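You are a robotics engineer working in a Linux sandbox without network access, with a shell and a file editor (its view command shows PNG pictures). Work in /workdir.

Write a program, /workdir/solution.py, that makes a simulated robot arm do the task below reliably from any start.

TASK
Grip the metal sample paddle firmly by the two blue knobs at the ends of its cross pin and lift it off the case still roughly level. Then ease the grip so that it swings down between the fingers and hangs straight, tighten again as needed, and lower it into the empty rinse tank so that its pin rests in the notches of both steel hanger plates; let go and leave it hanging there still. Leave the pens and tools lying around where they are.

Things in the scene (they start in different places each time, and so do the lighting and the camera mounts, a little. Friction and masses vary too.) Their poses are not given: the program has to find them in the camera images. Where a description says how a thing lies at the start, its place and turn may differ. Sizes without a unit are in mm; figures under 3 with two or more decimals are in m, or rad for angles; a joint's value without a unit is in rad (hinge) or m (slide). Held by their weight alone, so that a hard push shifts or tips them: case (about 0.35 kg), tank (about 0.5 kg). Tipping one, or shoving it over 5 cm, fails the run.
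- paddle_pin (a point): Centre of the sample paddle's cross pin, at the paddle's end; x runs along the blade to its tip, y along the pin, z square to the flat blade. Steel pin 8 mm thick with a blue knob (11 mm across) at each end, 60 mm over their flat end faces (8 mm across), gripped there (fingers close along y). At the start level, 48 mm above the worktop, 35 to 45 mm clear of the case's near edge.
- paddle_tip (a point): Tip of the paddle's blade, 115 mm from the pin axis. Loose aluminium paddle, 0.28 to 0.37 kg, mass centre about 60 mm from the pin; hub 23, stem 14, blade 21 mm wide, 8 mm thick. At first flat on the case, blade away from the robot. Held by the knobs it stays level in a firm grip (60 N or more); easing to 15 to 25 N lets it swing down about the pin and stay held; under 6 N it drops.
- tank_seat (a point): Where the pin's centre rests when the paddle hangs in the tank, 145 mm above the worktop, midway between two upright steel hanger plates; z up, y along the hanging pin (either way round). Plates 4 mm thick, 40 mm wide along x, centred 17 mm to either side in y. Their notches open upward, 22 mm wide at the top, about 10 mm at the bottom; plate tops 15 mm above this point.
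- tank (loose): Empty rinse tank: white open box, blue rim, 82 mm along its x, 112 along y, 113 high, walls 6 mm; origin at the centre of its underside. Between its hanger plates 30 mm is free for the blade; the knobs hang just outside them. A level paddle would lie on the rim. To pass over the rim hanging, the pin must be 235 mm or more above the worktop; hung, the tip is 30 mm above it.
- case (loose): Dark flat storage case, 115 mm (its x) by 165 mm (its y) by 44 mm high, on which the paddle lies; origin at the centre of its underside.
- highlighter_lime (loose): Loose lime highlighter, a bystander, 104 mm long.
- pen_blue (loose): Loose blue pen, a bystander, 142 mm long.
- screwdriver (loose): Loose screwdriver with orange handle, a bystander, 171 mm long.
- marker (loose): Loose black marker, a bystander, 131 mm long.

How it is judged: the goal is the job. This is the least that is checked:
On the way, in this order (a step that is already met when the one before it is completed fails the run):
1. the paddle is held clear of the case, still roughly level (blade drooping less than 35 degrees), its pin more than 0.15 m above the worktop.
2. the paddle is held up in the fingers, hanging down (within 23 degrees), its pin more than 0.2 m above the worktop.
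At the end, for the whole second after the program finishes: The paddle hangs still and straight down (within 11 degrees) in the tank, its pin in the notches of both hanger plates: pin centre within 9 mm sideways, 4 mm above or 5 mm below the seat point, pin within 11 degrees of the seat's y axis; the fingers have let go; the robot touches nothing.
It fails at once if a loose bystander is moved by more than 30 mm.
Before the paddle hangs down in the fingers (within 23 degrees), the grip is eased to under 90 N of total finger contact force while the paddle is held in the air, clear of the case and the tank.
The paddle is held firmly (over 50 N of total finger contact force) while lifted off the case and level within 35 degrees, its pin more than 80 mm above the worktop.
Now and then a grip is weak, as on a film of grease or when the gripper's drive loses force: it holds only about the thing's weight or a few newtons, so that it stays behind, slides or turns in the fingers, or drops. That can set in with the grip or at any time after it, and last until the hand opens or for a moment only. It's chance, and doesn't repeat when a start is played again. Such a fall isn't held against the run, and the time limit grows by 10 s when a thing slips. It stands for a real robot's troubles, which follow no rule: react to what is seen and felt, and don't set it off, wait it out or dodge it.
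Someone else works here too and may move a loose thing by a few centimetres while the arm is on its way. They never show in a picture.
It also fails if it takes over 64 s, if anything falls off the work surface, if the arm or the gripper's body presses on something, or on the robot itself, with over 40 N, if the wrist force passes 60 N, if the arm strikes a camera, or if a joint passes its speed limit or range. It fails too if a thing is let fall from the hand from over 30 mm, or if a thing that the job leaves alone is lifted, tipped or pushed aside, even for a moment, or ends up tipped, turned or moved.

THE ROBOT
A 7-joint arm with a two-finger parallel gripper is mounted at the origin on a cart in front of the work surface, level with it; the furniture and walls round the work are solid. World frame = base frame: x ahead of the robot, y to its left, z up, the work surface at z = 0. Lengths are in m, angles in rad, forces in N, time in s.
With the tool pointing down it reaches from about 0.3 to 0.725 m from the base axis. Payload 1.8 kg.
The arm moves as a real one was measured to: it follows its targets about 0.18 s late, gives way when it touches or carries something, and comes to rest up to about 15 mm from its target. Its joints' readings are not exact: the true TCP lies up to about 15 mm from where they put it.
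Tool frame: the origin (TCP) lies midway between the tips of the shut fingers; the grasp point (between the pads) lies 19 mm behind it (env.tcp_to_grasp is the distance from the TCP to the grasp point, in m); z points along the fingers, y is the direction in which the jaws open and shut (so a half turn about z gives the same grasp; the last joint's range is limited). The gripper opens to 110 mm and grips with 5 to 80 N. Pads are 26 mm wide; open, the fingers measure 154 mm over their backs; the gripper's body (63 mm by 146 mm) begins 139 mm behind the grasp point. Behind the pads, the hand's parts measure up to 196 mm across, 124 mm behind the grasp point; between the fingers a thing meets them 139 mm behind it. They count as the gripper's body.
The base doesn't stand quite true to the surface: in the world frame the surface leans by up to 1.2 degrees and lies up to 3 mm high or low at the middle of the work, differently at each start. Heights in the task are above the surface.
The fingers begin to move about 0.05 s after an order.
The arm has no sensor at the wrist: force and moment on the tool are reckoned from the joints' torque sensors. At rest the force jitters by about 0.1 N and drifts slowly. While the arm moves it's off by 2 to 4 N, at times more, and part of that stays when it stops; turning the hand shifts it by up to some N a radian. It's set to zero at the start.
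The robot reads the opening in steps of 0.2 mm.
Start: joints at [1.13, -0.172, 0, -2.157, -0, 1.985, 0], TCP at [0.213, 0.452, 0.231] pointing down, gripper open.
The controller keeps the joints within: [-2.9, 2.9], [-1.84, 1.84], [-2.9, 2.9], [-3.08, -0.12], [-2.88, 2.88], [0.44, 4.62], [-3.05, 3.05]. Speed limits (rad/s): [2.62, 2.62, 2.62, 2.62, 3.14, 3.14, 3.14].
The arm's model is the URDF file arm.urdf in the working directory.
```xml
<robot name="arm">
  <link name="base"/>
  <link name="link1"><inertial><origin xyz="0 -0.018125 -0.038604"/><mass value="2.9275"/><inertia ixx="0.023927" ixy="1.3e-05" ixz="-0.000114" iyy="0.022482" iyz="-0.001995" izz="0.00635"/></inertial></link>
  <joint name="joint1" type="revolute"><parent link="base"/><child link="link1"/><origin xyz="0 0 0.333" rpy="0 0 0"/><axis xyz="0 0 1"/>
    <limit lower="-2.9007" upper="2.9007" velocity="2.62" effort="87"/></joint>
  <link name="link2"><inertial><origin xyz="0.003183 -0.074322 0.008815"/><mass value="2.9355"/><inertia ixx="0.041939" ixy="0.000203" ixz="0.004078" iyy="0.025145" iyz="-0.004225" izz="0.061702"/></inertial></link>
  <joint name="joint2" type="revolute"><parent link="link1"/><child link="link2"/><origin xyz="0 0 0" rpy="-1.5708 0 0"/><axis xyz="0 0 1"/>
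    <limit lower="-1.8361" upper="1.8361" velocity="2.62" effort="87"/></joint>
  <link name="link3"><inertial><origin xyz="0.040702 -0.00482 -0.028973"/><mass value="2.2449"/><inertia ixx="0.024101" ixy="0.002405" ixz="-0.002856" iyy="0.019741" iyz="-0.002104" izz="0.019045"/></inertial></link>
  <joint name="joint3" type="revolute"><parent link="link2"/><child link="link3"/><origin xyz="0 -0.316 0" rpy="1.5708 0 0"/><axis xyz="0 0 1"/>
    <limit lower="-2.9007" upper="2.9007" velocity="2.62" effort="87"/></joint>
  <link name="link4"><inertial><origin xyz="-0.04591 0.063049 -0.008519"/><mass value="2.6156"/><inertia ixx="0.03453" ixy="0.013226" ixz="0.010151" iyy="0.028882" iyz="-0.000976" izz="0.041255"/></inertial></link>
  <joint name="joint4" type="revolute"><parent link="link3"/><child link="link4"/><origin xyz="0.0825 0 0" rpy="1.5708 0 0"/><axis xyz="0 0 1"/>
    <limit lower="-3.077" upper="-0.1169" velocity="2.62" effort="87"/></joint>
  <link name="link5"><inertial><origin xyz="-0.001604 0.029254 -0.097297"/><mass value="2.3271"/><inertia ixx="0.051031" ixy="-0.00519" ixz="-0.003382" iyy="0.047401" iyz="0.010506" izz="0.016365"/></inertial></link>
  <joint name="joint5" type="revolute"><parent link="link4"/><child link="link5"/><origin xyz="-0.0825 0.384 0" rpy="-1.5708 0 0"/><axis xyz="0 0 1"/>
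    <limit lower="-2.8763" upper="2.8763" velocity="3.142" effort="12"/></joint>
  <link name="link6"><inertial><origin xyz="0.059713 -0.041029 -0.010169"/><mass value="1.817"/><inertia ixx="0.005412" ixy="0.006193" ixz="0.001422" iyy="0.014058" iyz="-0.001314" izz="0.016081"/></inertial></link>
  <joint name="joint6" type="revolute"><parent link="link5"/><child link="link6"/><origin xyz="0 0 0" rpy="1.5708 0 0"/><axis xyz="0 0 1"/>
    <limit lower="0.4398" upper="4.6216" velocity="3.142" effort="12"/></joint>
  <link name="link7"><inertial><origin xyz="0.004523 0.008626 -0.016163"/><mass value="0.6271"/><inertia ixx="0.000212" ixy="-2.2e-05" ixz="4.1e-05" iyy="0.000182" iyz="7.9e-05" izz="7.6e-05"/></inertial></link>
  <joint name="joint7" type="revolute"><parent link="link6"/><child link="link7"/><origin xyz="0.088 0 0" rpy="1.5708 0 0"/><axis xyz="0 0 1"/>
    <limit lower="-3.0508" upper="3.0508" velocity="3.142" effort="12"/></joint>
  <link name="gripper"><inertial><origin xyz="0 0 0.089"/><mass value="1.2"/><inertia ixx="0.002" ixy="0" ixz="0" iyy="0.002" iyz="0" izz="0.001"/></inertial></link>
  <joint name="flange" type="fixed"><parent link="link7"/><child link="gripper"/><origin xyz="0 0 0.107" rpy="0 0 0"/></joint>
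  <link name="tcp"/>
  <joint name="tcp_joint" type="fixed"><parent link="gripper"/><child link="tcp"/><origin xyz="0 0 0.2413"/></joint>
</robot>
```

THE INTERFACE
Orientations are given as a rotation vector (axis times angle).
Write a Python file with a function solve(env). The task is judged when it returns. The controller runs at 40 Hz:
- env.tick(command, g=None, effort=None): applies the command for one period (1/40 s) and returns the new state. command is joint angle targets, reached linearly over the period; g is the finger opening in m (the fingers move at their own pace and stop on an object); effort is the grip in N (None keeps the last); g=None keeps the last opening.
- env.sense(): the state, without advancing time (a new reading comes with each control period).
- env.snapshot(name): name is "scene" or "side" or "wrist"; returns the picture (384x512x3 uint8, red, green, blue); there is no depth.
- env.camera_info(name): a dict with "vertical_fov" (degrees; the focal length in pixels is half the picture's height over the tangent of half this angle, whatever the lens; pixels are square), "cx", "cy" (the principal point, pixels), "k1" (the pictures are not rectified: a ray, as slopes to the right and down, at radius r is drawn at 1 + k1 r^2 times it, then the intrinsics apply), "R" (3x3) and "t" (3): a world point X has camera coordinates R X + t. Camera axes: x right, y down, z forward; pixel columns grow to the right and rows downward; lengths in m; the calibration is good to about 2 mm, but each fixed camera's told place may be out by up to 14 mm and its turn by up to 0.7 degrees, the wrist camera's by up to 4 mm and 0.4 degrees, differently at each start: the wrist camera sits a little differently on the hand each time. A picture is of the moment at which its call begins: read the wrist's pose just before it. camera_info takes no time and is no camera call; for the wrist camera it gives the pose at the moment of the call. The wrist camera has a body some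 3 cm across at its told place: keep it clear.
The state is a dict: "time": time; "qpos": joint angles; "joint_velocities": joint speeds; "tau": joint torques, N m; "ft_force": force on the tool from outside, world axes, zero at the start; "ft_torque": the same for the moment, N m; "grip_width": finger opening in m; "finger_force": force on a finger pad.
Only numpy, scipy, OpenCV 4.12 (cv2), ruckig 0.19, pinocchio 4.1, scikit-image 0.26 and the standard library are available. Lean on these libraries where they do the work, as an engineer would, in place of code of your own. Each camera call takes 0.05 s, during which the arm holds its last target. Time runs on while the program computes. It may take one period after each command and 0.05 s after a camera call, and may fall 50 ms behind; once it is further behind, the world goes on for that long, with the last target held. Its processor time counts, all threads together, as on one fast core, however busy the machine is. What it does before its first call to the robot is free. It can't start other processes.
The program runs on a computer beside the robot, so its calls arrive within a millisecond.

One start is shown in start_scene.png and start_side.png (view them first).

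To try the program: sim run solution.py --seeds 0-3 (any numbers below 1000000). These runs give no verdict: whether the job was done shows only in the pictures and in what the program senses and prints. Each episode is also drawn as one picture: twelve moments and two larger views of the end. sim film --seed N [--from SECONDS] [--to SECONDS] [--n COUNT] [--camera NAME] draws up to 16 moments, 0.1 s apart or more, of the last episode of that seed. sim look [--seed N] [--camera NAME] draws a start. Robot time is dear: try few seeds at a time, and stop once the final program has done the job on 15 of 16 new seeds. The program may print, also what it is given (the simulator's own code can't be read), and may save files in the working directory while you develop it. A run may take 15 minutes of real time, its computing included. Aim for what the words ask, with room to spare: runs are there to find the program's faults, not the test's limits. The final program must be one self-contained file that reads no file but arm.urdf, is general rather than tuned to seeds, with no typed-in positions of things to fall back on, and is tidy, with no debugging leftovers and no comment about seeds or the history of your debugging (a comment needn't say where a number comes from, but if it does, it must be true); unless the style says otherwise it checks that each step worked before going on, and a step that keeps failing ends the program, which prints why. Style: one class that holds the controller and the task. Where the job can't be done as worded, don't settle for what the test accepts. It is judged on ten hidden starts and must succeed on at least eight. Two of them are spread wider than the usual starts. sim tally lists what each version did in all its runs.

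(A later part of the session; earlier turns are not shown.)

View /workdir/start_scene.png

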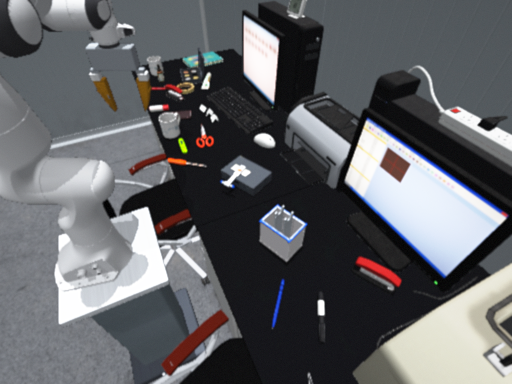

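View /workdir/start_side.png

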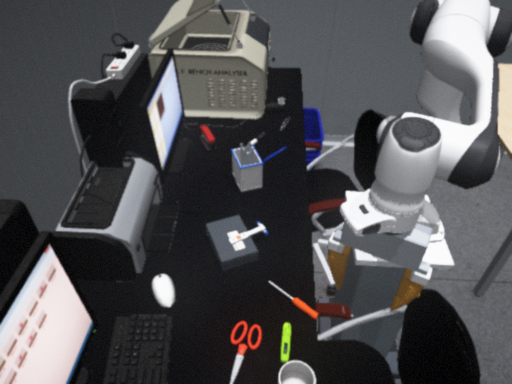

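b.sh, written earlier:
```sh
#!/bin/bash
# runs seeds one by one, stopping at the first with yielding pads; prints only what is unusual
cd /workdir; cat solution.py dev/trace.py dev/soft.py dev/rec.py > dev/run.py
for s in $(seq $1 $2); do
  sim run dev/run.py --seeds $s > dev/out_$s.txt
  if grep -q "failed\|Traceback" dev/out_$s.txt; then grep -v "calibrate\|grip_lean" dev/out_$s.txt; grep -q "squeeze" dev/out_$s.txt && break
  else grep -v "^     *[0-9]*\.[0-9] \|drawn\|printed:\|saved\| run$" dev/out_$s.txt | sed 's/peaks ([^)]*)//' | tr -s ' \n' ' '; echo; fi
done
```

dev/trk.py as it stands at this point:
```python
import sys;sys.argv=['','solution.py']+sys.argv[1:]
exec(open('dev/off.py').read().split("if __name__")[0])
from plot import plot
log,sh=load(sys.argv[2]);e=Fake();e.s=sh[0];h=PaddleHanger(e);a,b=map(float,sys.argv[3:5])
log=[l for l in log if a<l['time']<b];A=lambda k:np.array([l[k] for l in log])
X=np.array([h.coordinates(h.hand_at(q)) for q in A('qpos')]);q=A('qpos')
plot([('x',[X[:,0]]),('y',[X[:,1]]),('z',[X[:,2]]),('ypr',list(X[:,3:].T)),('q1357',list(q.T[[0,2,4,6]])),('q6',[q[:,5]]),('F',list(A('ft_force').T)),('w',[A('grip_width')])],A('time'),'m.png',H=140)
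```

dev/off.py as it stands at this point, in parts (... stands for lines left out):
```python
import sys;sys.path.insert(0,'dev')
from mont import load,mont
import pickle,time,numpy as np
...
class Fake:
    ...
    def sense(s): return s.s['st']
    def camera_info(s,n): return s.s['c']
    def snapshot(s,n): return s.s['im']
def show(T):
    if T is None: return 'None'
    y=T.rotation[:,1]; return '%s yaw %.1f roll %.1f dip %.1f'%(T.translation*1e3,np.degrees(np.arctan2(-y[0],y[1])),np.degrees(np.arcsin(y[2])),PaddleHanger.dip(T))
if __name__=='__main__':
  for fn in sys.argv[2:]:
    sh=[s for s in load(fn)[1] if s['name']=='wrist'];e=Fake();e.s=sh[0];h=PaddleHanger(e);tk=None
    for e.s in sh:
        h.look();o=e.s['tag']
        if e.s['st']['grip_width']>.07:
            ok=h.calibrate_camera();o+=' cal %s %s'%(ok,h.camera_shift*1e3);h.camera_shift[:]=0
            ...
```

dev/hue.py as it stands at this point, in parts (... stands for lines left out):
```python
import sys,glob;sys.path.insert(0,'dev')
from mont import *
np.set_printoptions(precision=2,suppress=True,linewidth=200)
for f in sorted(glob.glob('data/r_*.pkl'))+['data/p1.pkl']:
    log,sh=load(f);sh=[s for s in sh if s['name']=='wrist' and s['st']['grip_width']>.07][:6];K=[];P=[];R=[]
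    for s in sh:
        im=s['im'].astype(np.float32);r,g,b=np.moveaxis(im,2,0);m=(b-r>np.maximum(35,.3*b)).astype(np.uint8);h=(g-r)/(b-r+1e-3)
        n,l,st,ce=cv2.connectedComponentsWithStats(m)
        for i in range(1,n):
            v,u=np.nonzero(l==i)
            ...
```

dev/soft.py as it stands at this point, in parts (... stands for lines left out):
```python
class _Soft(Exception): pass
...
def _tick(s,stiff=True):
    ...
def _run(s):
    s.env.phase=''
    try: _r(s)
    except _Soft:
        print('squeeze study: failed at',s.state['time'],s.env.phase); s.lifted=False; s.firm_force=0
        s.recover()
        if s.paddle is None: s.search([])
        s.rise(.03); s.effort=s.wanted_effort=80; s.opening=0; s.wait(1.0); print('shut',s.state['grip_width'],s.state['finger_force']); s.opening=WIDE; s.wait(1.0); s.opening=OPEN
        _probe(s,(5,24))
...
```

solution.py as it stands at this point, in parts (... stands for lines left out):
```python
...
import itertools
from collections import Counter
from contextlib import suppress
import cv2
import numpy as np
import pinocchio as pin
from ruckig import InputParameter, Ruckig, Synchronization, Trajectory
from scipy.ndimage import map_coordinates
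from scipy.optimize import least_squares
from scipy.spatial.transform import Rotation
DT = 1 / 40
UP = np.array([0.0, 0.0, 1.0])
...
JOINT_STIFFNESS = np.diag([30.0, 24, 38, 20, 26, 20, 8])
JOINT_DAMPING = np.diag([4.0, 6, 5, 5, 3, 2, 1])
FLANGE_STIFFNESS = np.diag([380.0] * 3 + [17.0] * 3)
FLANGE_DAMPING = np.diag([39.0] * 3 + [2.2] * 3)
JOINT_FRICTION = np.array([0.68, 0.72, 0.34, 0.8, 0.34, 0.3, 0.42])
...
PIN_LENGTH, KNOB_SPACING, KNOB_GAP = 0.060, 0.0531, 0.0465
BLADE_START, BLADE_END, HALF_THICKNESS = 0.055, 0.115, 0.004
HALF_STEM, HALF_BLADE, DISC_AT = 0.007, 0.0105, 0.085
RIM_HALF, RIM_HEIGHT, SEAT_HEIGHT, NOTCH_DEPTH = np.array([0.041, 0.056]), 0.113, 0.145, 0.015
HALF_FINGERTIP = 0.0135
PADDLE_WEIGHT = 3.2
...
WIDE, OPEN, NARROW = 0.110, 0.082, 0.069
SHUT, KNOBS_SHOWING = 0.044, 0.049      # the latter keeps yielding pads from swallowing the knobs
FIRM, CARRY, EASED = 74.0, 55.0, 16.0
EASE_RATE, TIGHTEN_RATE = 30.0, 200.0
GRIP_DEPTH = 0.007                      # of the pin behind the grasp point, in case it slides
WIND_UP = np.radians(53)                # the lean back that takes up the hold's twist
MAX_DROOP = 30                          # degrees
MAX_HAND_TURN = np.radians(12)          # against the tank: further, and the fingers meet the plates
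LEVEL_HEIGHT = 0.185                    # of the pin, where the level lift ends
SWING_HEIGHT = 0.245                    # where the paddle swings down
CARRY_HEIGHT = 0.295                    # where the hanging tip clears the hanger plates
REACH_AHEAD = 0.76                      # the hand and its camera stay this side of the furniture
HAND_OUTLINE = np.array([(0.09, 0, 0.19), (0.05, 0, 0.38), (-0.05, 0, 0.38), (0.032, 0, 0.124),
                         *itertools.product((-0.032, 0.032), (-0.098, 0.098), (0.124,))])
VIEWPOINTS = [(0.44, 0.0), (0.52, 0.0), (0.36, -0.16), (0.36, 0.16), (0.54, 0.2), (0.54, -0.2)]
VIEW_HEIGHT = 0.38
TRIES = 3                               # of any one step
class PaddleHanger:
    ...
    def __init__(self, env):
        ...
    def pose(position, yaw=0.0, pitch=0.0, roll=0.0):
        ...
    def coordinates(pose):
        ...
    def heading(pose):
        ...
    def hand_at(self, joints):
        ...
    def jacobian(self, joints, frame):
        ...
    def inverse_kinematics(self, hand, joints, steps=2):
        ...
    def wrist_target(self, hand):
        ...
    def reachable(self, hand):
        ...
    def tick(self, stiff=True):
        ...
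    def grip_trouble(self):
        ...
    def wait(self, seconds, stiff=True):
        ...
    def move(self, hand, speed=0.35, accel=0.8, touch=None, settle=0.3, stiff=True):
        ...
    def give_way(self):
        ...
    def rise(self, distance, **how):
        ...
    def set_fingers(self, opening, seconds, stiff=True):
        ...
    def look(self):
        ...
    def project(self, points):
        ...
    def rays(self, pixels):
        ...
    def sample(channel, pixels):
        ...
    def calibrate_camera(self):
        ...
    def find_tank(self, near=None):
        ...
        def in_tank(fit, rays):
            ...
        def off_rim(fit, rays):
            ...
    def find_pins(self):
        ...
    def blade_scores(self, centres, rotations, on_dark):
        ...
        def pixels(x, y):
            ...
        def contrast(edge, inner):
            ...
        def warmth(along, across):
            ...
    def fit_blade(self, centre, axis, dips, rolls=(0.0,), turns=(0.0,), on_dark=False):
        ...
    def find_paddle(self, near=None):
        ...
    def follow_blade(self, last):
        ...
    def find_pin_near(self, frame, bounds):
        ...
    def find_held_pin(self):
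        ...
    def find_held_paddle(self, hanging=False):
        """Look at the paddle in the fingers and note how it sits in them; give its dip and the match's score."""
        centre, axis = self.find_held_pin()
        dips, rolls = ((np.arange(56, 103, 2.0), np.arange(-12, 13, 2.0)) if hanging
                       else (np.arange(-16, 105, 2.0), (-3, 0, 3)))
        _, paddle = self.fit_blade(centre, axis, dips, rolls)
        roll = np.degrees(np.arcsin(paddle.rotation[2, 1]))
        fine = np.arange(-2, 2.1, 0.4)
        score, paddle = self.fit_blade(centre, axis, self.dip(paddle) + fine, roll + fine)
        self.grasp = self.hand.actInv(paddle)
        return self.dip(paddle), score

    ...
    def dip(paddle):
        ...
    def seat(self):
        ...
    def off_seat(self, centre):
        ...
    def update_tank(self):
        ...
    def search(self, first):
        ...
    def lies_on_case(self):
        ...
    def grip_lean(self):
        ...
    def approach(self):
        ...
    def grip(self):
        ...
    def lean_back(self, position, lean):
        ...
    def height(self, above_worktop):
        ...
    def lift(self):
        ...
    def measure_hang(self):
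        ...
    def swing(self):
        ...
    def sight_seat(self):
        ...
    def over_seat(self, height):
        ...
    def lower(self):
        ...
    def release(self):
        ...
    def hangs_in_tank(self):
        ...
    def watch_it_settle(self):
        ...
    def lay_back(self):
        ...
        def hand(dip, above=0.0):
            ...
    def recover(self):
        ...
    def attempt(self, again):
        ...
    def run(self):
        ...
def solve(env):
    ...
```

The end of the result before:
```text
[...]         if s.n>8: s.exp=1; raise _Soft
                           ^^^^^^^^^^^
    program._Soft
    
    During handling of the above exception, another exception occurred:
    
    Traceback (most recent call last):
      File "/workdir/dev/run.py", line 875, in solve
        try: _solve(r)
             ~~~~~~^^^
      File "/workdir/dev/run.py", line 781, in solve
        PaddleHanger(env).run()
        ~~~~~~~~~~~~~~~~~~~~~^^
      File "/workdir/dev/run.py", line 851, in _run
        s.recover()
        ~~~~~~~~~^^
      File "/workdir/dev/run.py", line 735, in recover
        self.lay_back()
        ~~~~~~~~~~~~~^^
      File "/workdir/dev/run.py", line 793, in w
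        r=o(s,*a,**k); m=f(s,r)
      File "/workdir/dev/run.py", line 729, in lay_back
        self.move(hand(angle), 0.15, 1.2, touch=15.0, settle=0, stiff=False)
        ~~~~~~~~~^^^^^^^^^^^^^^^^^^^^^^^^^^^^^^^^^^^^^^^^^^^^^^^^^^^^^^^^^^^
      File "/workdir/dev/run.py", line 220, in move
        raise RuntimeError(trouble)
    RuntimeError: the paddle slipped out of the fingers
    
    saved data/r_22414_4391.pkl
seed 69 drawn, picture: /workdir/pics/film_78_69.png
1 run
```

```bash
cd /workdir && python3 - <<'E'
import pickle
log,shots=pickle.load(open('data/r_22414_4391.pkl','rb'))
print(*['%.2f:%.1f/%.0f(%.0f,%.0f)'%(l['time'],l['grip_width']*1e3,l['finger_force'],l['g']*1e3,l['eff']) for l in log[::3] if l['time']>12.2])
E
sim film --seed 69 --from 12.3 --to 16.5 --n 12 --camera wrist
```

```text
12.28:56.5/16(49,16) 12.35:56.5/16(49,16) 12.43:56.5/16(49,16) 12.50:56.5/16(49,16) 12.57:51.2/16(49,16) 12.65:50.8/16(49,16) 12.72:50.4/17(49,16) 12.80:50.4/17(49,16) 12.88:49.7/19(49,31) 12.95:49.5/19(49,46) 13.03:49.5/19(49,55) 13.10:49.5/19(49,55) 13.18:49.5/19(49,55) 13.25:49.5/19(49,55) 13.32:49.5/19(49,55) 13.40:49.5/19(49,55) 13.47:49.5/19(49,55) 13.55:49.5/19(49,55) 13.62:49.5/19(49,55) 13.70:49.5/19(49,55) 13.78:49.5/19(49,55) 13.85:49.5/19(49,55) 13.97:49.5/19(49,55) 14.05:49.5/19(49,55) 14.12:49.5/19(49,55) 14.20:49.5/19(49,55) 14.28:49.5/19(49,55) 14.35:49.5/19(49,55) 14.43:49.5/19(49,55) 14.50:49.5/19(49,55) 14.57:49.5/19(49,55) 14.65:49.5/19(49,55) 14.72:49.5/19(49,55) 14.80:49.5/19(49,55) 14.88:49.5/19(49,55) 14.95:49.5/19(49,54) 15.03:49.5/19(49,51) 15.10:49.5/19(49,49) 15.18:49.5/19(49,47) 15.25:49.5/19(49,44) 15.32:49.5/19(49,42) 15.40:49.5/19(49,40) 15.47:49.5/19(49,38) 15.55:49.5/19(49,36) 15.62:49.5/18(49,33) 15.70:49.3/0(49,31) 15.78:49.1/0(49,29) 15.85:49.1/0(49,26)
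picture: /workdir/pics/part_11_69.png
```

View /workdir/pics/part_11_69.png

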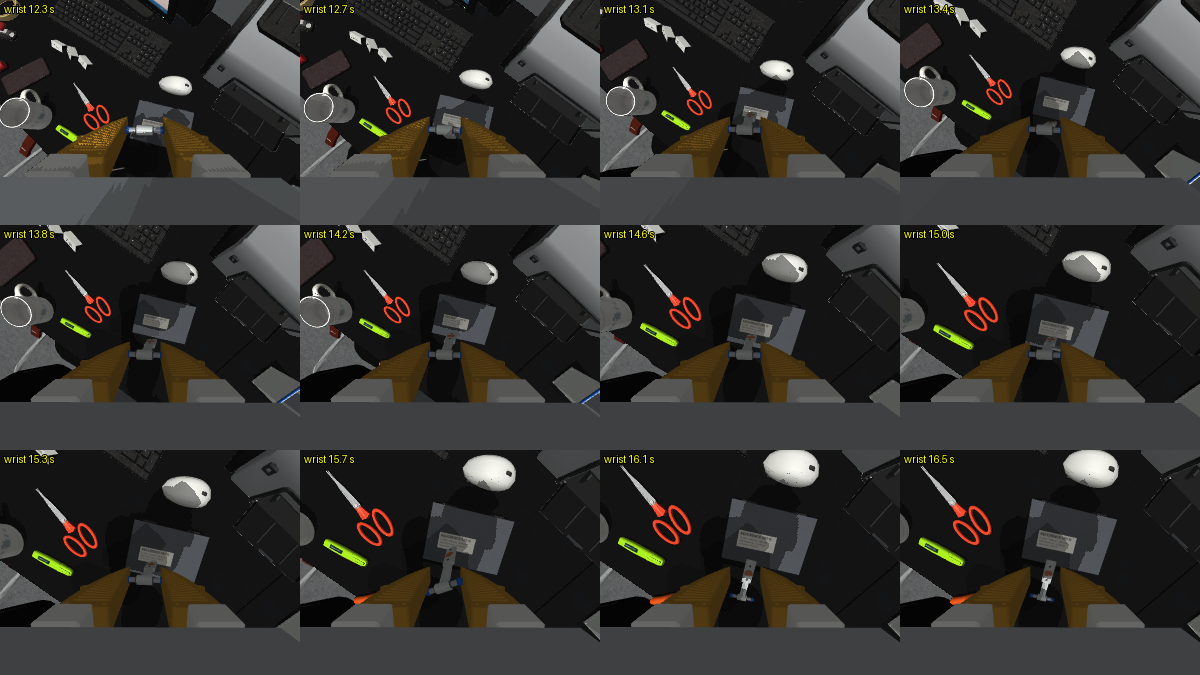

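```bash
cd /workdir && cat > dev/q.py <<'E'
import sys;sys.argv=['','solution.py']
exec(open('dev/off.py').read().split("if __name__")[0])
import cv2
log,sh=load('data/r_22414_4391.pkl');e=Fake();e.s=sh[0];h=PaddleHanger(e);h.look();h.calibrate_camera()
ims=[]
for e.s in sh[-2:]:
    h.grasp=h.pose([-.0011,.0001,.0053]);h.look()
    print(e.s['tag'],'seen',h.find_pin_near(h.hand,[.02,.008,.03]), [(h.hand.actInv(c)*1e3,a) for c,a in h.find_pins()])
    for hang in (False,True):
        h.grasp=h.pose([-.0011,.0001,.0053]);print(h.find_held_paddle(hang),show(h.grasp))
    big=cv2.resize(np.clip(e.s['im'][150:260,201:311,::-1].astype(int)*2,0,255).astype(np.uint8),None,fx=7,fy=7,interpolation=cv2.INTER_NEAREST).copy()
    P=h.hand*h.grasp
    for p in [(0,.03,0),(0,-.03,0),(0,0,0),(.115,.0105,.004),(.115,-.0105,.004),(.085,0,.004),(.055,.0105,.004),(.055,-.0105,.004)]:
        u=(h.project(P.act(np.array(p,float)))-[201,150]+.5)*7; cv2.circle(big,tuple(u.astype(int)),3,(0,255,0),-1)
    ims.append(big)
    ims.append(cv2.resize(h.blue[150:260,201:311]*255,None,fx=7,fy=7,interpolation=cv2.INTER_NEAREST)[...,None].repeat(3,2))
mont(ims,2)
E
python3 dev/q.py
```

View /workdir/m.png

```text
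find_held_paddle 10.1 seen (array([0.5, 0.3, 0.2]), array([-0.6,  0.8,  0. ])) [(array([-1.1,  0.1,  5.3]), array([-0.6,  0.8,  0. ]))]
(np.float64(6.800000000000001), np.float32(3.0185351)) [-1.1  0.1  5.3] yaw -1.1 roll 0.7 dip 23.7
(np.float64(55.199999999999996), np.float32(0.8319615)) [-1.1  0.1  5.3] yaw -1.6 roll 2.0 dip 72.1
find_held_paddle 13.9 seen (array([0.5, 0.3, 0.3]), array([-0.6,  0.8,  0. ])) [(array([-4. ,  0.8, -4.4]), array([-0.6,  0.8,  0. ]))]
(np.float64(63.6), np.float32(0.6431958)) [-4.   0.8 -4.4] yaw -1.7 roll -2.1 dip 63.7
(np.float64(95.20000000000002), np.float32(1.9088144)) [-4.   0.8 -4.4] yaw 0.4 roll -7.9 dip 95.3
```

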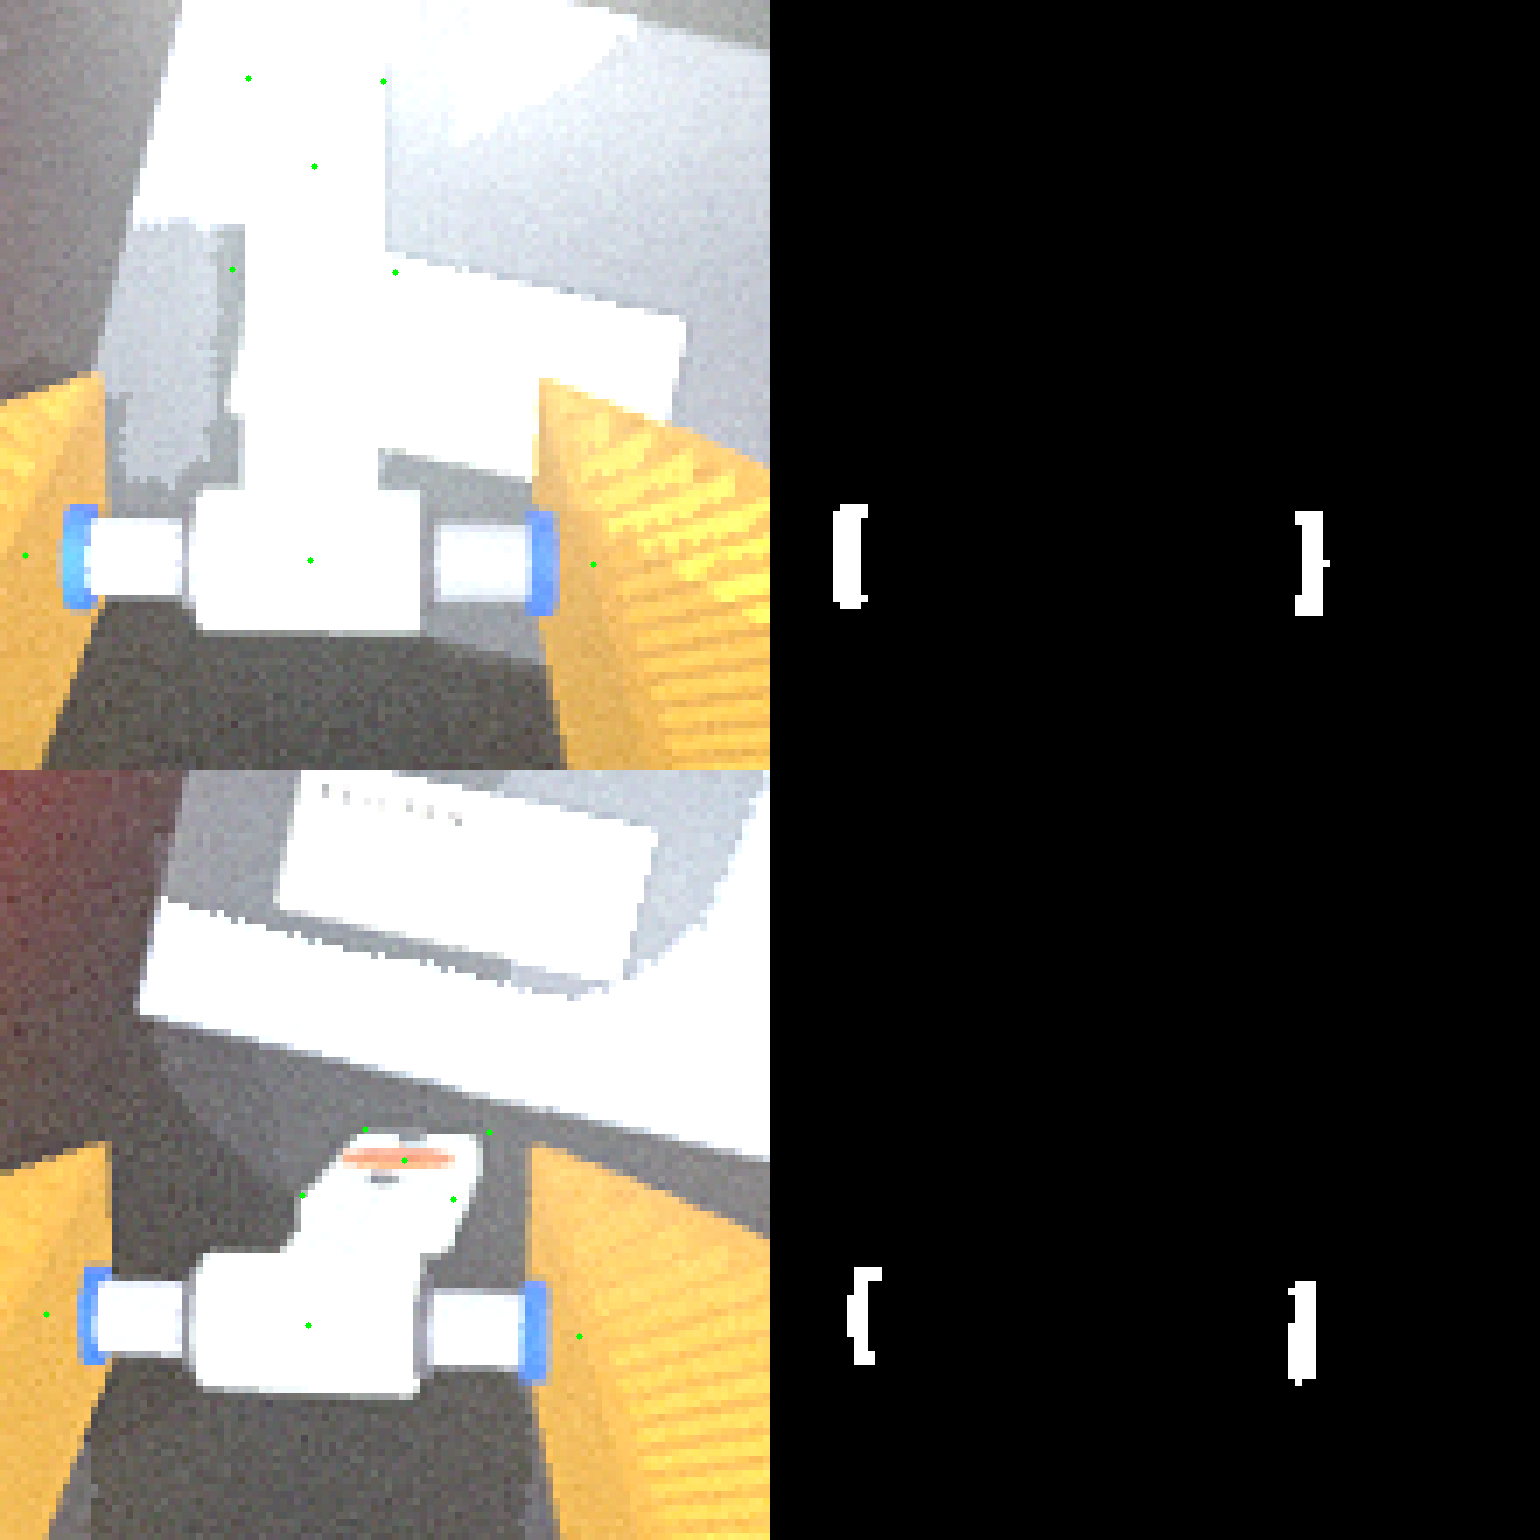

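```bash
cd /workdir && python3 - <<'E'
exec(open('dev/ed.py').read())
rep("""        dips, rolls = ((np.arange(56, 103, 2.0), np.arange(-12, 13, 2.0)) if hanging
                       else (np.arange(-16, 105, 2.0), (-3, 0, 3)))
        _, paddle = self.fit_blade(centre, axis, dips, rolls)
""","""        dips = np.arange(56 if hanging else -16, 103, 2.0)
        _, paddle = self.fit_blade(centre, axis, dips, rolls=np.arange(-12, 13, 2.0))
""")
save()
E
python3 dev/q.py; cat > dev/q2.py <<'E'
import sys,glob,os;sys.argv=['','solution.py']
exec(open('dev/off.py').read().split("if __name__")[0])
for fn in sorted(glob.glob('data/r_*.pkl'),key=os.path.getmtime)[-22:]:
    log,sh=load(fn);e=Fake();e.s=sh[0];h=PaddleHanger(e);h.look();h.calibrate_camera();o=[]
    for e.s in sh:
        st=e.s['st']
        if 8<st['time']<10.6 and st['grip_width']<.055:
            h.grasp=h.pose([0,0,.006]);t=time.process_time();d,sc=h.find_held_paddle();o.append('%.1f/%.1f r%.0f (%.0fms)'%(d,sc,np.degrees(np.arcsin(h.grasp.rotation[2,1])),(time.process_time()-t)*1e3))
    print(fn,*o)
E
python3 dev/q2.py
```

```text
find_held_paddle 10.1 seen (array([0.5, 0.3, 0.2]), array([-0.6,  0.8,  0. ])) [(array([-1.1,  0.1,  5.3]), array([-0.6,  0.8,  0. ]))]
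(np.float64(6.8), np.float32(3.0165827)) [-1.1  0.1  5.3] yaw -2.1 roll 3.5 dip 23.7
(np.float64(55.199999999999996), np.float32(0.8319615)) [-1.1  0.1  5.3] yaw -1.6 roll 2.0 dip 72.1
find_held_paddle 13.9 seen (array([0.5, 0.3, 0.3]), array([-0.6,  0.8,  0. ])) [(array([-4. ,  0.8, -4.4]), array([-0.6,  0.8,  0. ]))]
(np.float64(95.20000000000002), np.float32(1.9088144)) [-4.   0.8 -4.4] yaw 0.4 roll -7.9 dip 95.3
(np.float64(95.20000000000002), np.float32(1.9088144)) [-4.   0.8 -4.4] yaw 0.4 roll -7.9 dip 95.3
data/r_21006_2062.pkl 1.6/2.9 r2 (15ms) 8.0/2.5 r3 (13ms)
data/r_21301_7100.pkl 2.0/2.7 r1 (14ms) 8.0/1.7 r-8 (14ms)
data/r_21301_839.pkl
data/r_21503_1319.pkl 0.4/2.9 r3 (14ms) 7.2/3.0 r-8 (15ms)
data/r_21503_7540.pkl -0.0/2.8 r1 (14ms) -3.2/2.9 r2 (13ms)
data/r_21503_5343.pkl 6.0/3.0 r-3 (14ms) 9.2/3.2 r-2 (17ms)
data/r_21503_4122.pkl 6.8/2.9 r-1 (15ms) 0.8/3.1 r1 (14ms)
data/r_21547_6670.pkl 6.8/2.9 r5 (14ms) 1.6/3.1 r-1 (16ms)
data/r_21581_8097.pkl 6.4/3.1 r2 (14ms) 2.4/3.0 r5 (14ms)
data/r_21609_4466.pkl 5.6/2.6 r-1 (15ms) -6.8/3.1 r-2 (15ms)
data/r_21640_8794.pkl 2.0/2.7 r1 (14ms) 10.8/3.0 r-0 (14ms)
data/r_21664_3782.pkl 6.8/2.6 r-2 (15ms) 2.8/2.7 r-6 (14ms)
data/r_21693_9889.pkl 5.2/2.9 r1 (14ms) 4.4/3.0 r1 (14ms)
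data/r_21891_7540.pkl -0.0/2.8 r-1 (15ms) -3.2/2.8 r0 (14ms)
data/r_21934_1319.pkl
data/r_22057_4122.pkl 7.2/2.9 r-3 (14ms) 0.8/3.1 r2 (14ms)
data/r_22097_5343.pkl 6.0/3.0 r-5 (15ms) 8.8/3.2 r-3 (20ms)
data/r_22249_8794.pkl
data/r_22299_673.pkl 2.8/2.3 r2 (14ms) 8.8/2.0 r-0 (14ms)
data/r_22331_151.pkl 6.4/3.0 r-1 (14ms) 10.4/2.9 r1 (13ms)
data/r_22369_6146.pkl 7.2/2.8 r-0 (14ms) 5.6/3.0 r-8 (14ms)
data/r_22414_4391.pkl 2.4/2.4 r-1 (14ms) 6.8/3.0 r4 (13ms)
```

```bash
cd /workdir && python3 - <<'E'
s=open('dev/soft.py').read()
s=s.replace("""        s.recover()
""","""        try: s.recover()
        except RuntimeError as e: print(e); s.recover()
""")
open('dev/soft.py','w').write(s)
E
dev/b.sh 70 77
```

```text
seed 70: ran (26.25 s, 0.45 s of it while the program computed) : {'wrist_N': 4.43, 'joint_speed': 0.49}; upsets: ['tank was moved 34 mm at 3.9 s'] lifted, drooping by -8 degrees swung down to 90 degrees done at 24.5 s: the paddle hangs still in the tank 
seed 71: ran (34.79 s, 0.22 s of it while the program computed)
  peaks (forces smoothed over 0.04 s; joint_speed as a share of its limit): {'wrist_N': 5.23, 'joint_speed': 0.49}
  printed:
     2.0 search [444.9 190.4  44.9] y5.5 r0.0 d2.0 T [ 578.3 -286.1  129.2] y-14.1 r0.0 d0.0
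     6.0 approach [440.4 195.4  41.8] y5.0 r0.0 d2.0 in hand [-0.9  0.6  5.5] y0.1 r-0.1 d-34.0
     6.8 grip [-1.5  0.4  3.5] y0.1 r-0.1 d-34.0
     8.6 find_held_paddle droop -1.2 score 2.78 lean -6
     10.0 find_held_paddle droop 4.0 score 2.93 lean -17
    lifted, drooping by 4 degrees
     10.0 lift [-1.7  0.3  3.2] y0.3 r-6.2 d20.9 lean -17
    squeeze study: failed at 12.725 swing
     13.8 find_held_paddle droop 94.8 score 2.71 lean 0
    shut 0.000436 0.0
     24.8 approach [446.4 192.7  42.2] y-1.5 r0.0 d2.0 in hand [-0.3 -1.6  4.2] y-0.6 r0.0 d-34.0
    DEPTH 5 64.1/0 61.5/0 60.0/0 58.6/1 57.6/3 56.7/5 55.6/7 54.7/9 53.8/11 52.8/13 51.9/15 53.6/10 54.3/9 54.5/9 54.5/9 54.5/9
     29.0 approach [445.7 193.8  42. ] y-0.9 r-0.0 d2.0 in hand [-0.8  1.  23.2] y0.6 r-0.3 d-33.9
    DEPTH 24 64.1/0 61.5/0 59.7/0 58.6/0 57.6/0 56.5/1 55.6/2 54.5/4 53.6/5 52.8/6 51.7/7 50.8/8 49.7/9 48.8/10 47.7/11 46.9/13
     31.9 find_held_paddle droop 4.0 score 2.60 lean -6
     33.2 find_held_paddle droop 67.6 score 2.50 lean -17
    Traceback (most recent call last):
      File "/workdir/dev/run.py", line 847, in _run
        try: _r(s)
             ~~^^^
      File "/workdir/dev/run.py", line 765, in run
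        self.attempt(again=bool(failures))
        ~~~~~~~~~~~~^^^^^^^^^^^^^^^^^^^^^^
      File "/workdir/dev/run.py", line 758, in attempt
        step()
        ~~~~^^
      File "/workdir/dev/run.py", line 792, in w
        r=o(s,*a,**k); m=f(s,r)
      File "/workdir/dev/run.py", line 617, in swing
        self.move(self.pose(place, yaw), 0.1, 0.3, settle=0.1)
        ~~~~~~~~~^^^^^^^^^^^^^^^^^^^^^^^^^^^^^^^^^^^^^^^^^^^^^
      File "/workdir/dev/run.py", line 209, in move
        self.tick(stiff)
        ~~~~~~~~~^^^^^^^
      File "/workdir/dev/run.py", line 842, in _tick
        if s.n>8: s.exp=1; raise _Soft
                           ^^^^^^^^^^^
    program._Soft
    
    During handling of the above exception, another exception occurred:
    
    Traceback (most recent call last):
      File "/workdir/dev/run.py", line 875, in solve
        try: _solve(r)
             ~~~~~~^^^
      File "/workdir/dev/run.py", line 780, in solve
        PaddleHanger(env).run()
        ~~~~~~~~~~~~~~~~~~~~~^^
      File "/workdir/dev/run.py", line 854, in _run
        _probe(s,(5,24))
        ~~~~~~^^^^^^^^^^
      File "/workdir/dev/run.py", line 829, in _probe
        s.holding=True; s.firm_force=0; s.opening=SHUT; s.lifted=False; s.lift(); return
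                                                                        ~~~~~~^^
      File "/workdir/dev/run.py", line 792, in w
        r=o(s,*a,**k); m=f(s,r)
      File "/workdir/dev/run.py", line 588, in lift
        raise RuntimeError(f"a grip of {self.state['finger_force']:.0f} N does not keep the paddle level")
    RuntimeError: a grip of 18 N does not keep the paddle level
    
    saved data/r_22533_8650.pkl
seed 71 drawn, picture: /workdir/pics/film_80_71.png
1 run
```

```bash
cd /workdir && md5sum solution.py && sim run solution.py --seeds 104-107 | sed 's/peaks ([^)]*)/peaks/' | grep -v "printed:"
```

```text
6d95bee2ff231fde6962a9102a14c2e5  solution.py
seed 104: ran (25.22 s)
  peaks: {'wrist_N': 5.04, 'joint_speed': 0.49}
    lifted, drooping by 11 degrees
    swung down to 91 degrees
    done at 23.9 s: the paddle hangs still in the tank
seed 105: ran (29.25 s)
  peaks: {'wrist_N': 4.85, 'joint_speed': 0.49}; upsets: ['tank was moved 29 mm at 18.1 s']
    lifted, drooping by -2 degrees
    swung down to 88 degrees
    the blade is not between the plates
    done at 27.9 s: the paddle hangs still in the tank
seed 106: ran (26.45 s)
  peaks: {'wrist_N': 5.38, 'joint_speed': 0.49}
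    lifted, drooping by -6 degrees
    swung down to 90 degrees
    done at 25.1 s: the paddle hangs still in the tank
seed 107: ran (25.15 s)
  peaks: {'wrist_N': 4.41, 'joint_speed': 0.49}
    lifted, drooping by -8 degrees
    swung down to 88 degrees
    done at 23.9 s: the paddle hangs still in the tank
seed 104 drawn, picture: /workdir/pics/film_84_104.png
seed 105 drawn, picture: /workdir/pics/film_84_105.png
seed 106 drawn, picture: /workdir/pics/film_84_106.png
seed 107 drawn, picture: /workdir/pics/film_84_107.png
4 run
```

View /workdir/pics/film_84_105.png

```bash
cd /workdir && sim run solution.py --seeds 108-111 | sed 's/peaks ([^)]*)/peaks/' | grep -v "printed:"
```

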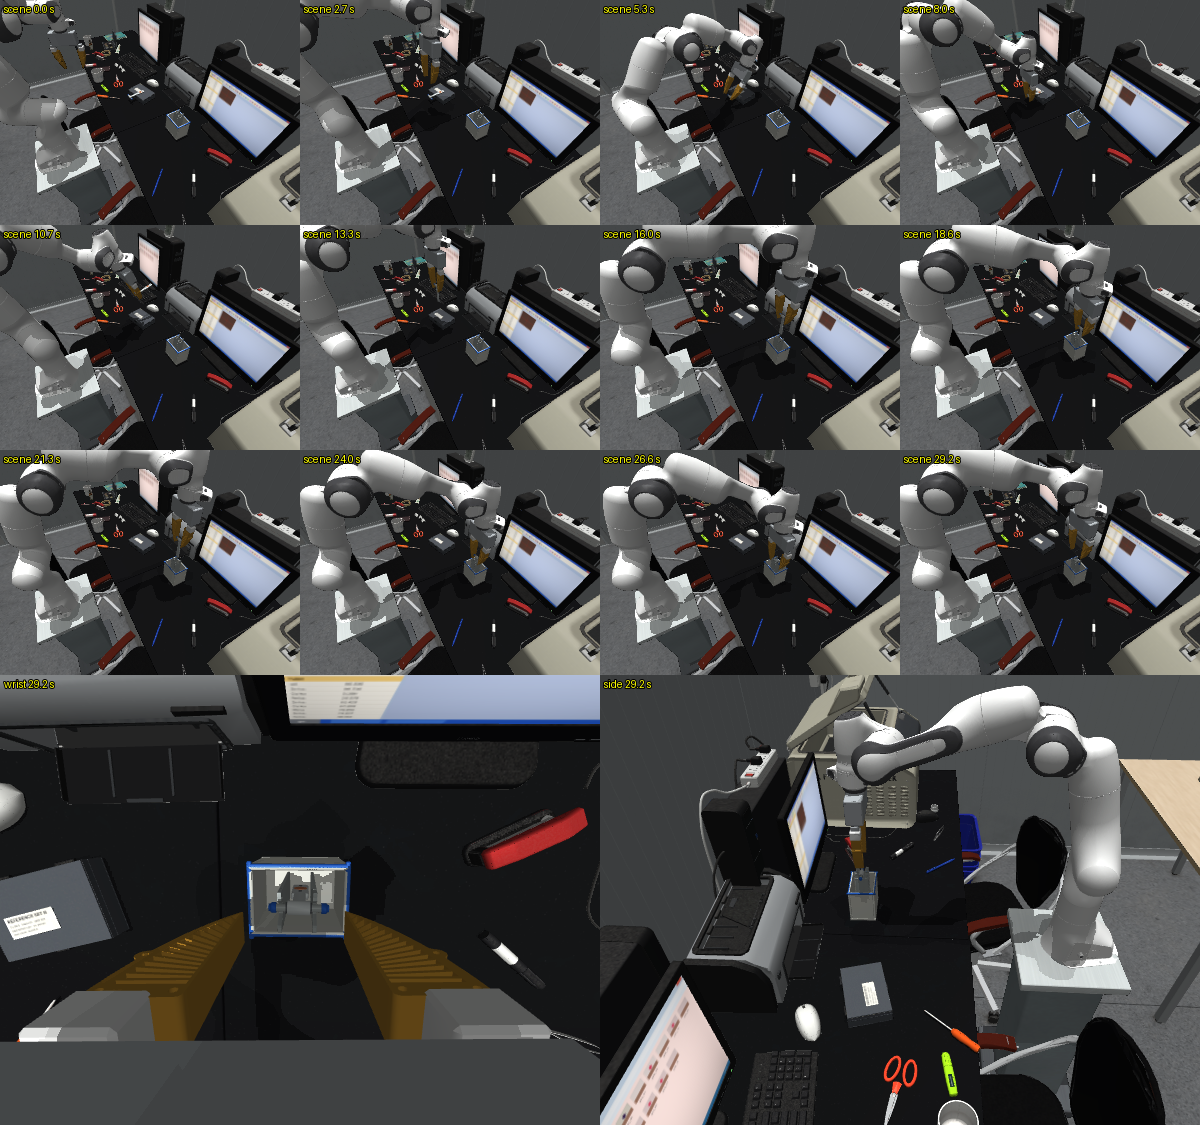

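```text
seed 108: ran (29.67 s)
  peaks: {'wrist_N': 4.65, 'joint_speed': 0.49}; upsets: ['tank was moved 27 mm at 17.9 s']
    lifted, drooping by -5 degrees
    swung down to 88 degrees
    the paddle has shifted in the grip
    the blade is not between the plates
    done at 28.4 s: the paddle hangs still in the tank
seed 109: ran (24.6 s)
  peaks: {'wrist_N': 4.54, 'joint_speed': 0.49}
    lifted, drooping by -2 degrees
    swung down to 87 degrees
    done at 23.3 s: the paddle hangs still in the tank
seed 110: ran (40.58 s)
  peaks: {'wrist_N': 7.29, 'joint_speed': 0.49}
    lift failed at 8.3 s: the grip lost its force
    grip failed at 14.2 s: the grip is only 37 N
    lift failed at 21.1 s: a grip of 37 N does not keep the paddle level
    lift failed at 33.4 s: a grip of 37 N does not keep the paddle level
    giving up: the lift step failed 3 times
seed 111: ran (25.35 s)
  peaks: {'wrist_N': 5.04, 'joint_speed': 0.49}
    lifted, drooping by 0 degrees
    swung down to 87 degrees
    done at 24.1 s: the paddle hangs still in the tank
seed 108 drawn, picture: /workdir/pics/film_88_108.png
seed 109 drawn, picture: /workdir/pics/film_88_109.png
seed 110 drawn, picture: /workdir/pics/film_88_110.png
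seed 111 drawn, picture: /workdir/pics/film_88_111.png
4 run
```

```bash
cd /workdir && sim run solution.py --seeds 112-115 | sed 's/peaks ([^)]*)/peaks/' | grep -v "printed:"
```

```text
seed 112: ran (26.55 s)
  peaks: {'wrist_N': 4.97, 'joint_speed': 0.49}
    lifted, drooping by 8 degrees
    swung down to 89 degrees
    the paddle has shifted in the grip
    done at 25.2 s: the paddle hangs still in the tank
seed 113: ran (26.87 s)
  peaks: {'wrist_N': 4.55, 'joint_speed': 0.49}
    lifted, drooping by -2 degrees
    swung down to 90 degrees
    done at 25.6 s: the paddle hangs still in the tank
seed 114: ran (24.1 s)
  peaks: {'wrist_N': 4.48, 'joint_speed': 0.49}
    lifted, drooping by 7 degrees
    swung down to 87 degrees
    done at 22.8 s: the paddle hangs still in the tank
seed 115: ran (25.95 s)
  peaks: {'wrist_N': 5.82, 'joint_speed': 0.49}
    lifted, drooping by -1 degrees
    swung down to 89 degrees
    done at 24.6 s: the paddle hangs still in the tank
seed 112 drawn, picture: /workdir/pics/film_92_112.png
seed 113 drawn, picture: /workdir/pics/film_92_113.png
seed 114 drawn, picture: /workdir/pics/film_92_114.png
seed 115 drawn, picture: /workdir/pics/film_92_115.png
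4 run
```

```bash
cd /workdir && sim run solution.py --seeds 116-119 | sed 's/peaks ([^)]*)/peaks/' | grep -v "printed:"; md5sum solution.py; sim tally
```

```text
seed 116: ran (24.77 s)
  peaks: {'wrist_N': 5.17, 'joint_speed': 0.49}
    lifted, drooping by 12 degrees
    swung down to 91 degrees
    done at 23.5 s: the paddle hangs still in the tank
seed 117: ran (25.77 s)
  peaks: {'wrist_N': 5.27, 'joint_speed': 0.51}; upsets: ['tank was moved 29 mm at 16.4 s']
    lifted, drooping by 14 degrees
    swung down to 88 degrees
    done at 24.5 s: the paddle hangs still in the tank
seed 118: ran (45.68 s)
  peaks: {'wrist_N': 5.25, 'joint_speed': 0.49}
    grip failed at 6.7 s: the grip is only 8 N
    lift failed at 13.8 s: a grip of 37 N does not keep the paddle level
    lift failed at 26.2 s: a grip of 37 N does not keep the paddle level
    lift failed at 38.7 s: a grip of 37 N does not keep the paddle level
    giving up: the lift step failed 3 times
seed 119: ran (29.67 s)
  peaks: {'wrist_N': 5.14, 'joint_speed': 0.49}; upsets: ['tank was moved 27 mm at 18.1 s']
    lifted, drooping by 7 degrees
    swung down to 88 degrees
    the paddle has shifted in the grip
    the blade is not between the plates
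    done at 28.4 s: the paddle hangs still in the tank
seed 116 drawn, picture: /workdir/pics/film_96_116.png
seed 117 drawn, picture: /workdir/pics/film_96_117.png
seed 118 drawn, picture: /workdir/pics/film_96_118.png
seed 119 drawn, picture: /workdir/pics/film_96_119.png
4 run
6d95bee2ff231fde6962a9102a14c2e5  solution.py
versions 1-17: 44 runs
version 18, dev/run.py: 8 runs, on seeds 40-47; peak wrist force 12 N, highest fall 0 mm, largest shift of a thing to be left alone 0 mm
version 19, dev/run.py: 2 runs, on seeds 48-49; peak wrist force 6 N, highest fall 0 mm, largest shift of a thing to be left alone 0 mm
version 20, dev/run.py: 11 runs, on seeds 50-60; peak wrist force 6 N, highest fall 0 mm, largest shift of a thing to be left alone 0 mm
version 21, dev/runf.py: 1 runs, on seeds 50; peak wrist force 5 N, highest fall 152 mm, largest shift of a thing to be left alone 0 mm
version 22, dev/runf.py: 1 runs, on seeds 51; peak wrist force 14 N, highest fall 0 mm, largest shift of a thing to be left alone 0 mm
version 23, dev/runf.py: 1 runs, on seeds 52; peak wrist force 4 N, highest fall 0 mm, largest shift of a thing to be left alone 0 mm
version 24, dev/runf.py: 1 runs, on seeds 53; peak wrist force 5 N, highest fall 54 mm, largest shift of a thing to be left alone 0 mm
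version 25, solution.py: 4 runs, on seeds 100-103; peak wrist force 7 N, highest fall 0 mm, largest shift of a thing to be left alone 0 mm
version 26, dev/run.py: 1 runs, on seeds 57; peak wrist force 5 N, highest fall 0 mm, largest shift of a thing to be left alone 0 mm
version 27, dev/run.py: 4 runs, on seeds 66-69; peak wrist force 6 N, highest fall 129 mm, largest shift of a thing to be left alone 0 mm
version 28, dev/run.py: 2 runs, on seeds 70-71; peak wrist force 5 N, highest fall 1 mm, largest shift of a thing to be left alone 0 mm
version 29, solution.py as it stands: 16 runs, on seeds 104-119; peak wrist force 7 N, highest fall 0 mm, largest shift of a thing to be left alone 0 mm
```

View /workdir/pics/film_96_118.png

```bash
cd /workdir && python3 - <<'E'
import cv2,glob,numpy as np
ims=[]
for s in range(104,120):
    i=cv2.imread(sorted(glob.glob(f'pics/film_*_{s}.png'))[-1])[675:,:600]
    i=cv2.resize(i[130:330,200:400],None,fx=1.7,fy=1.7,interpolation=cv2.INTER_CUBIC); i=np.clip(i*1.4,0,255).astype(np.uint8)
    cv2.putText(i,str(s),(5,22),0,.7,(0,255,255),2); ims.append(i)
cv2.imwrite('m.png',np.vstack([np.hstack(ims[k:k+4]) for k in range(0,16,4)]))
E
wc -l solution.py; grep -n "open(\|seed\|TODO\|debug" solution.py
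```

View /workdir/m.png

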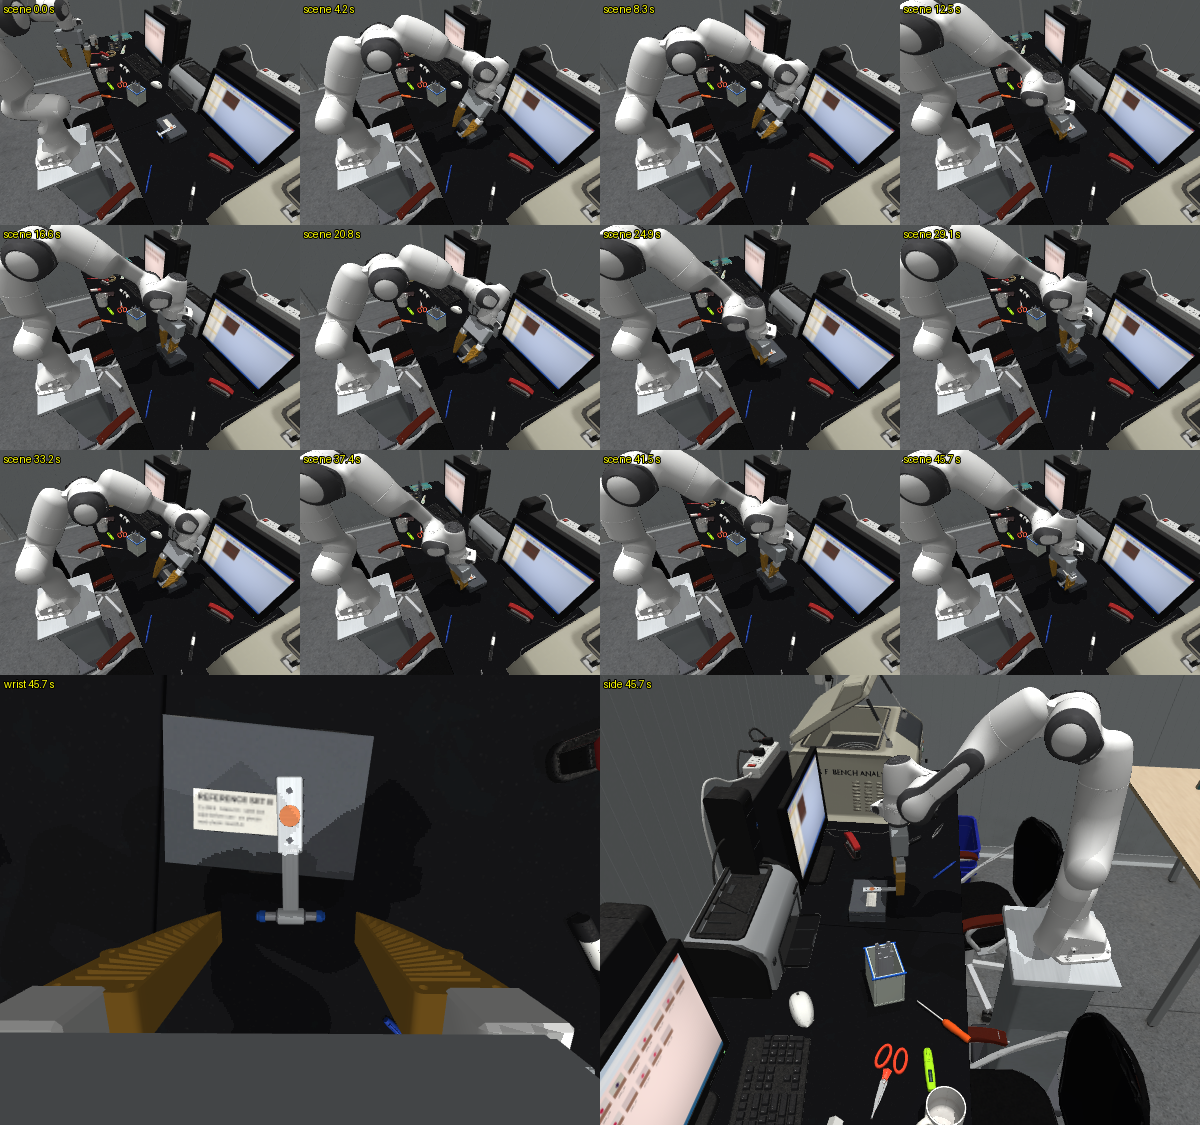

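```text
780 solution.py
```

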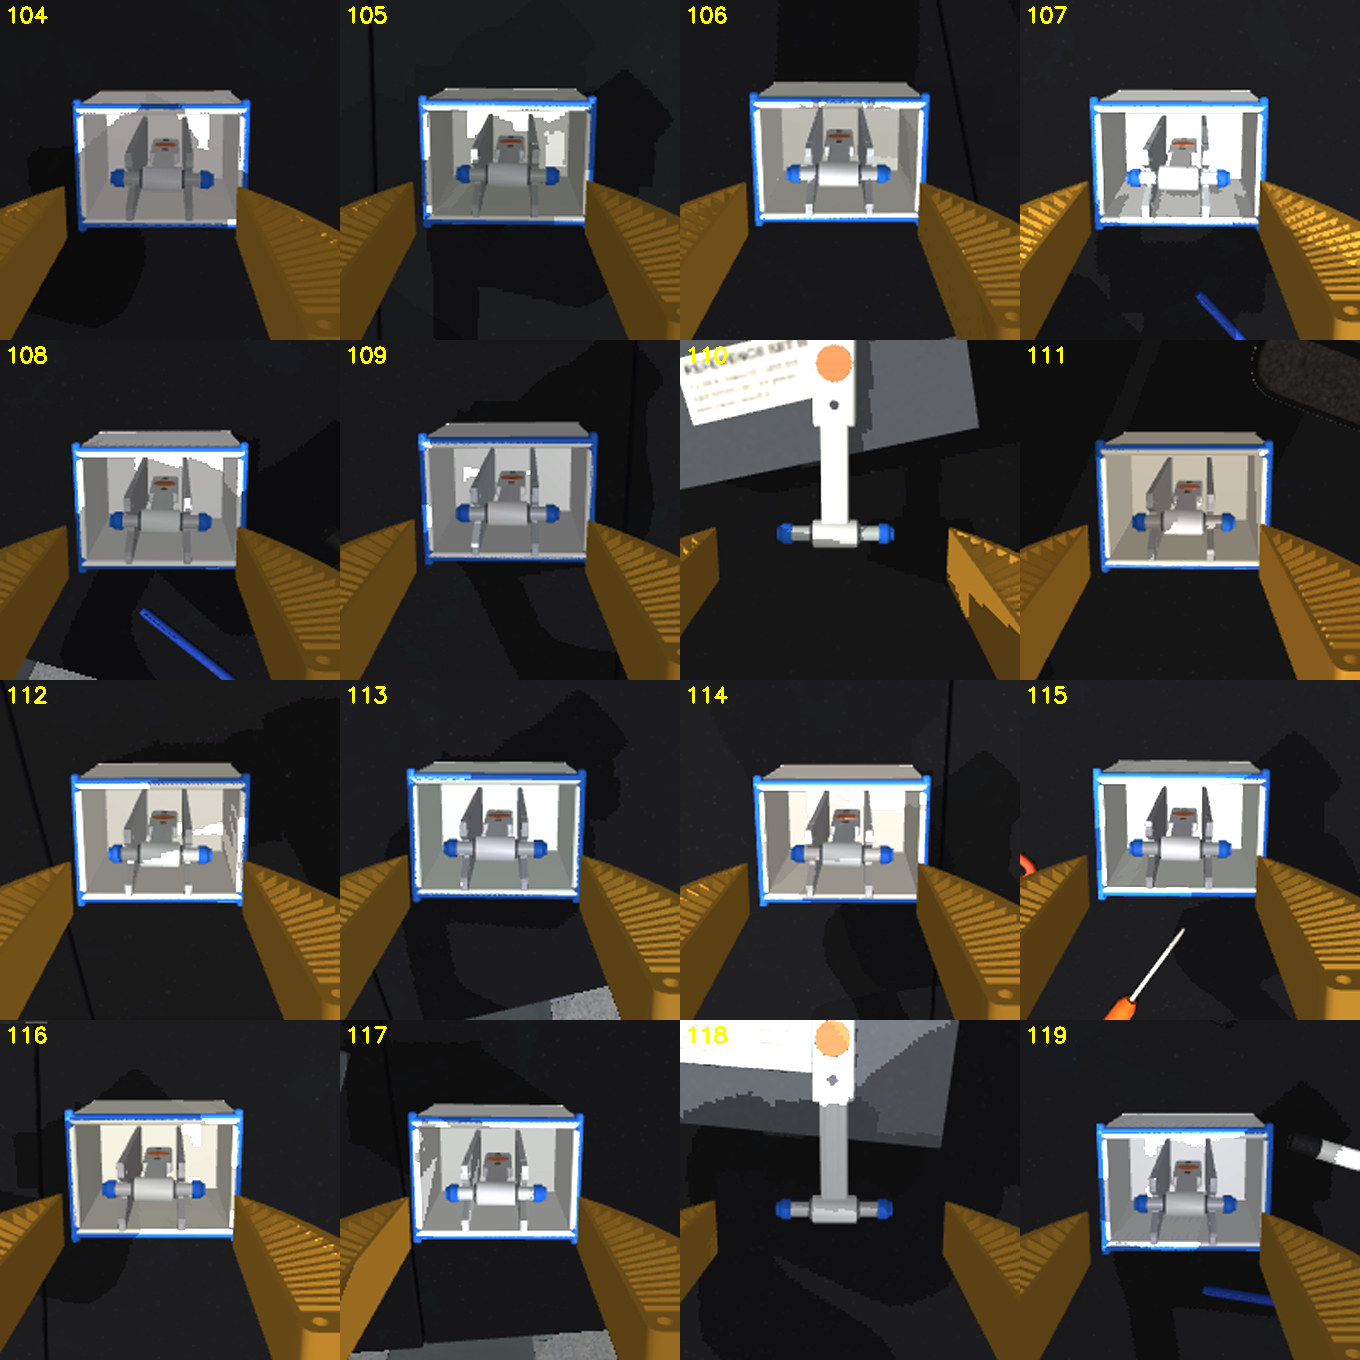

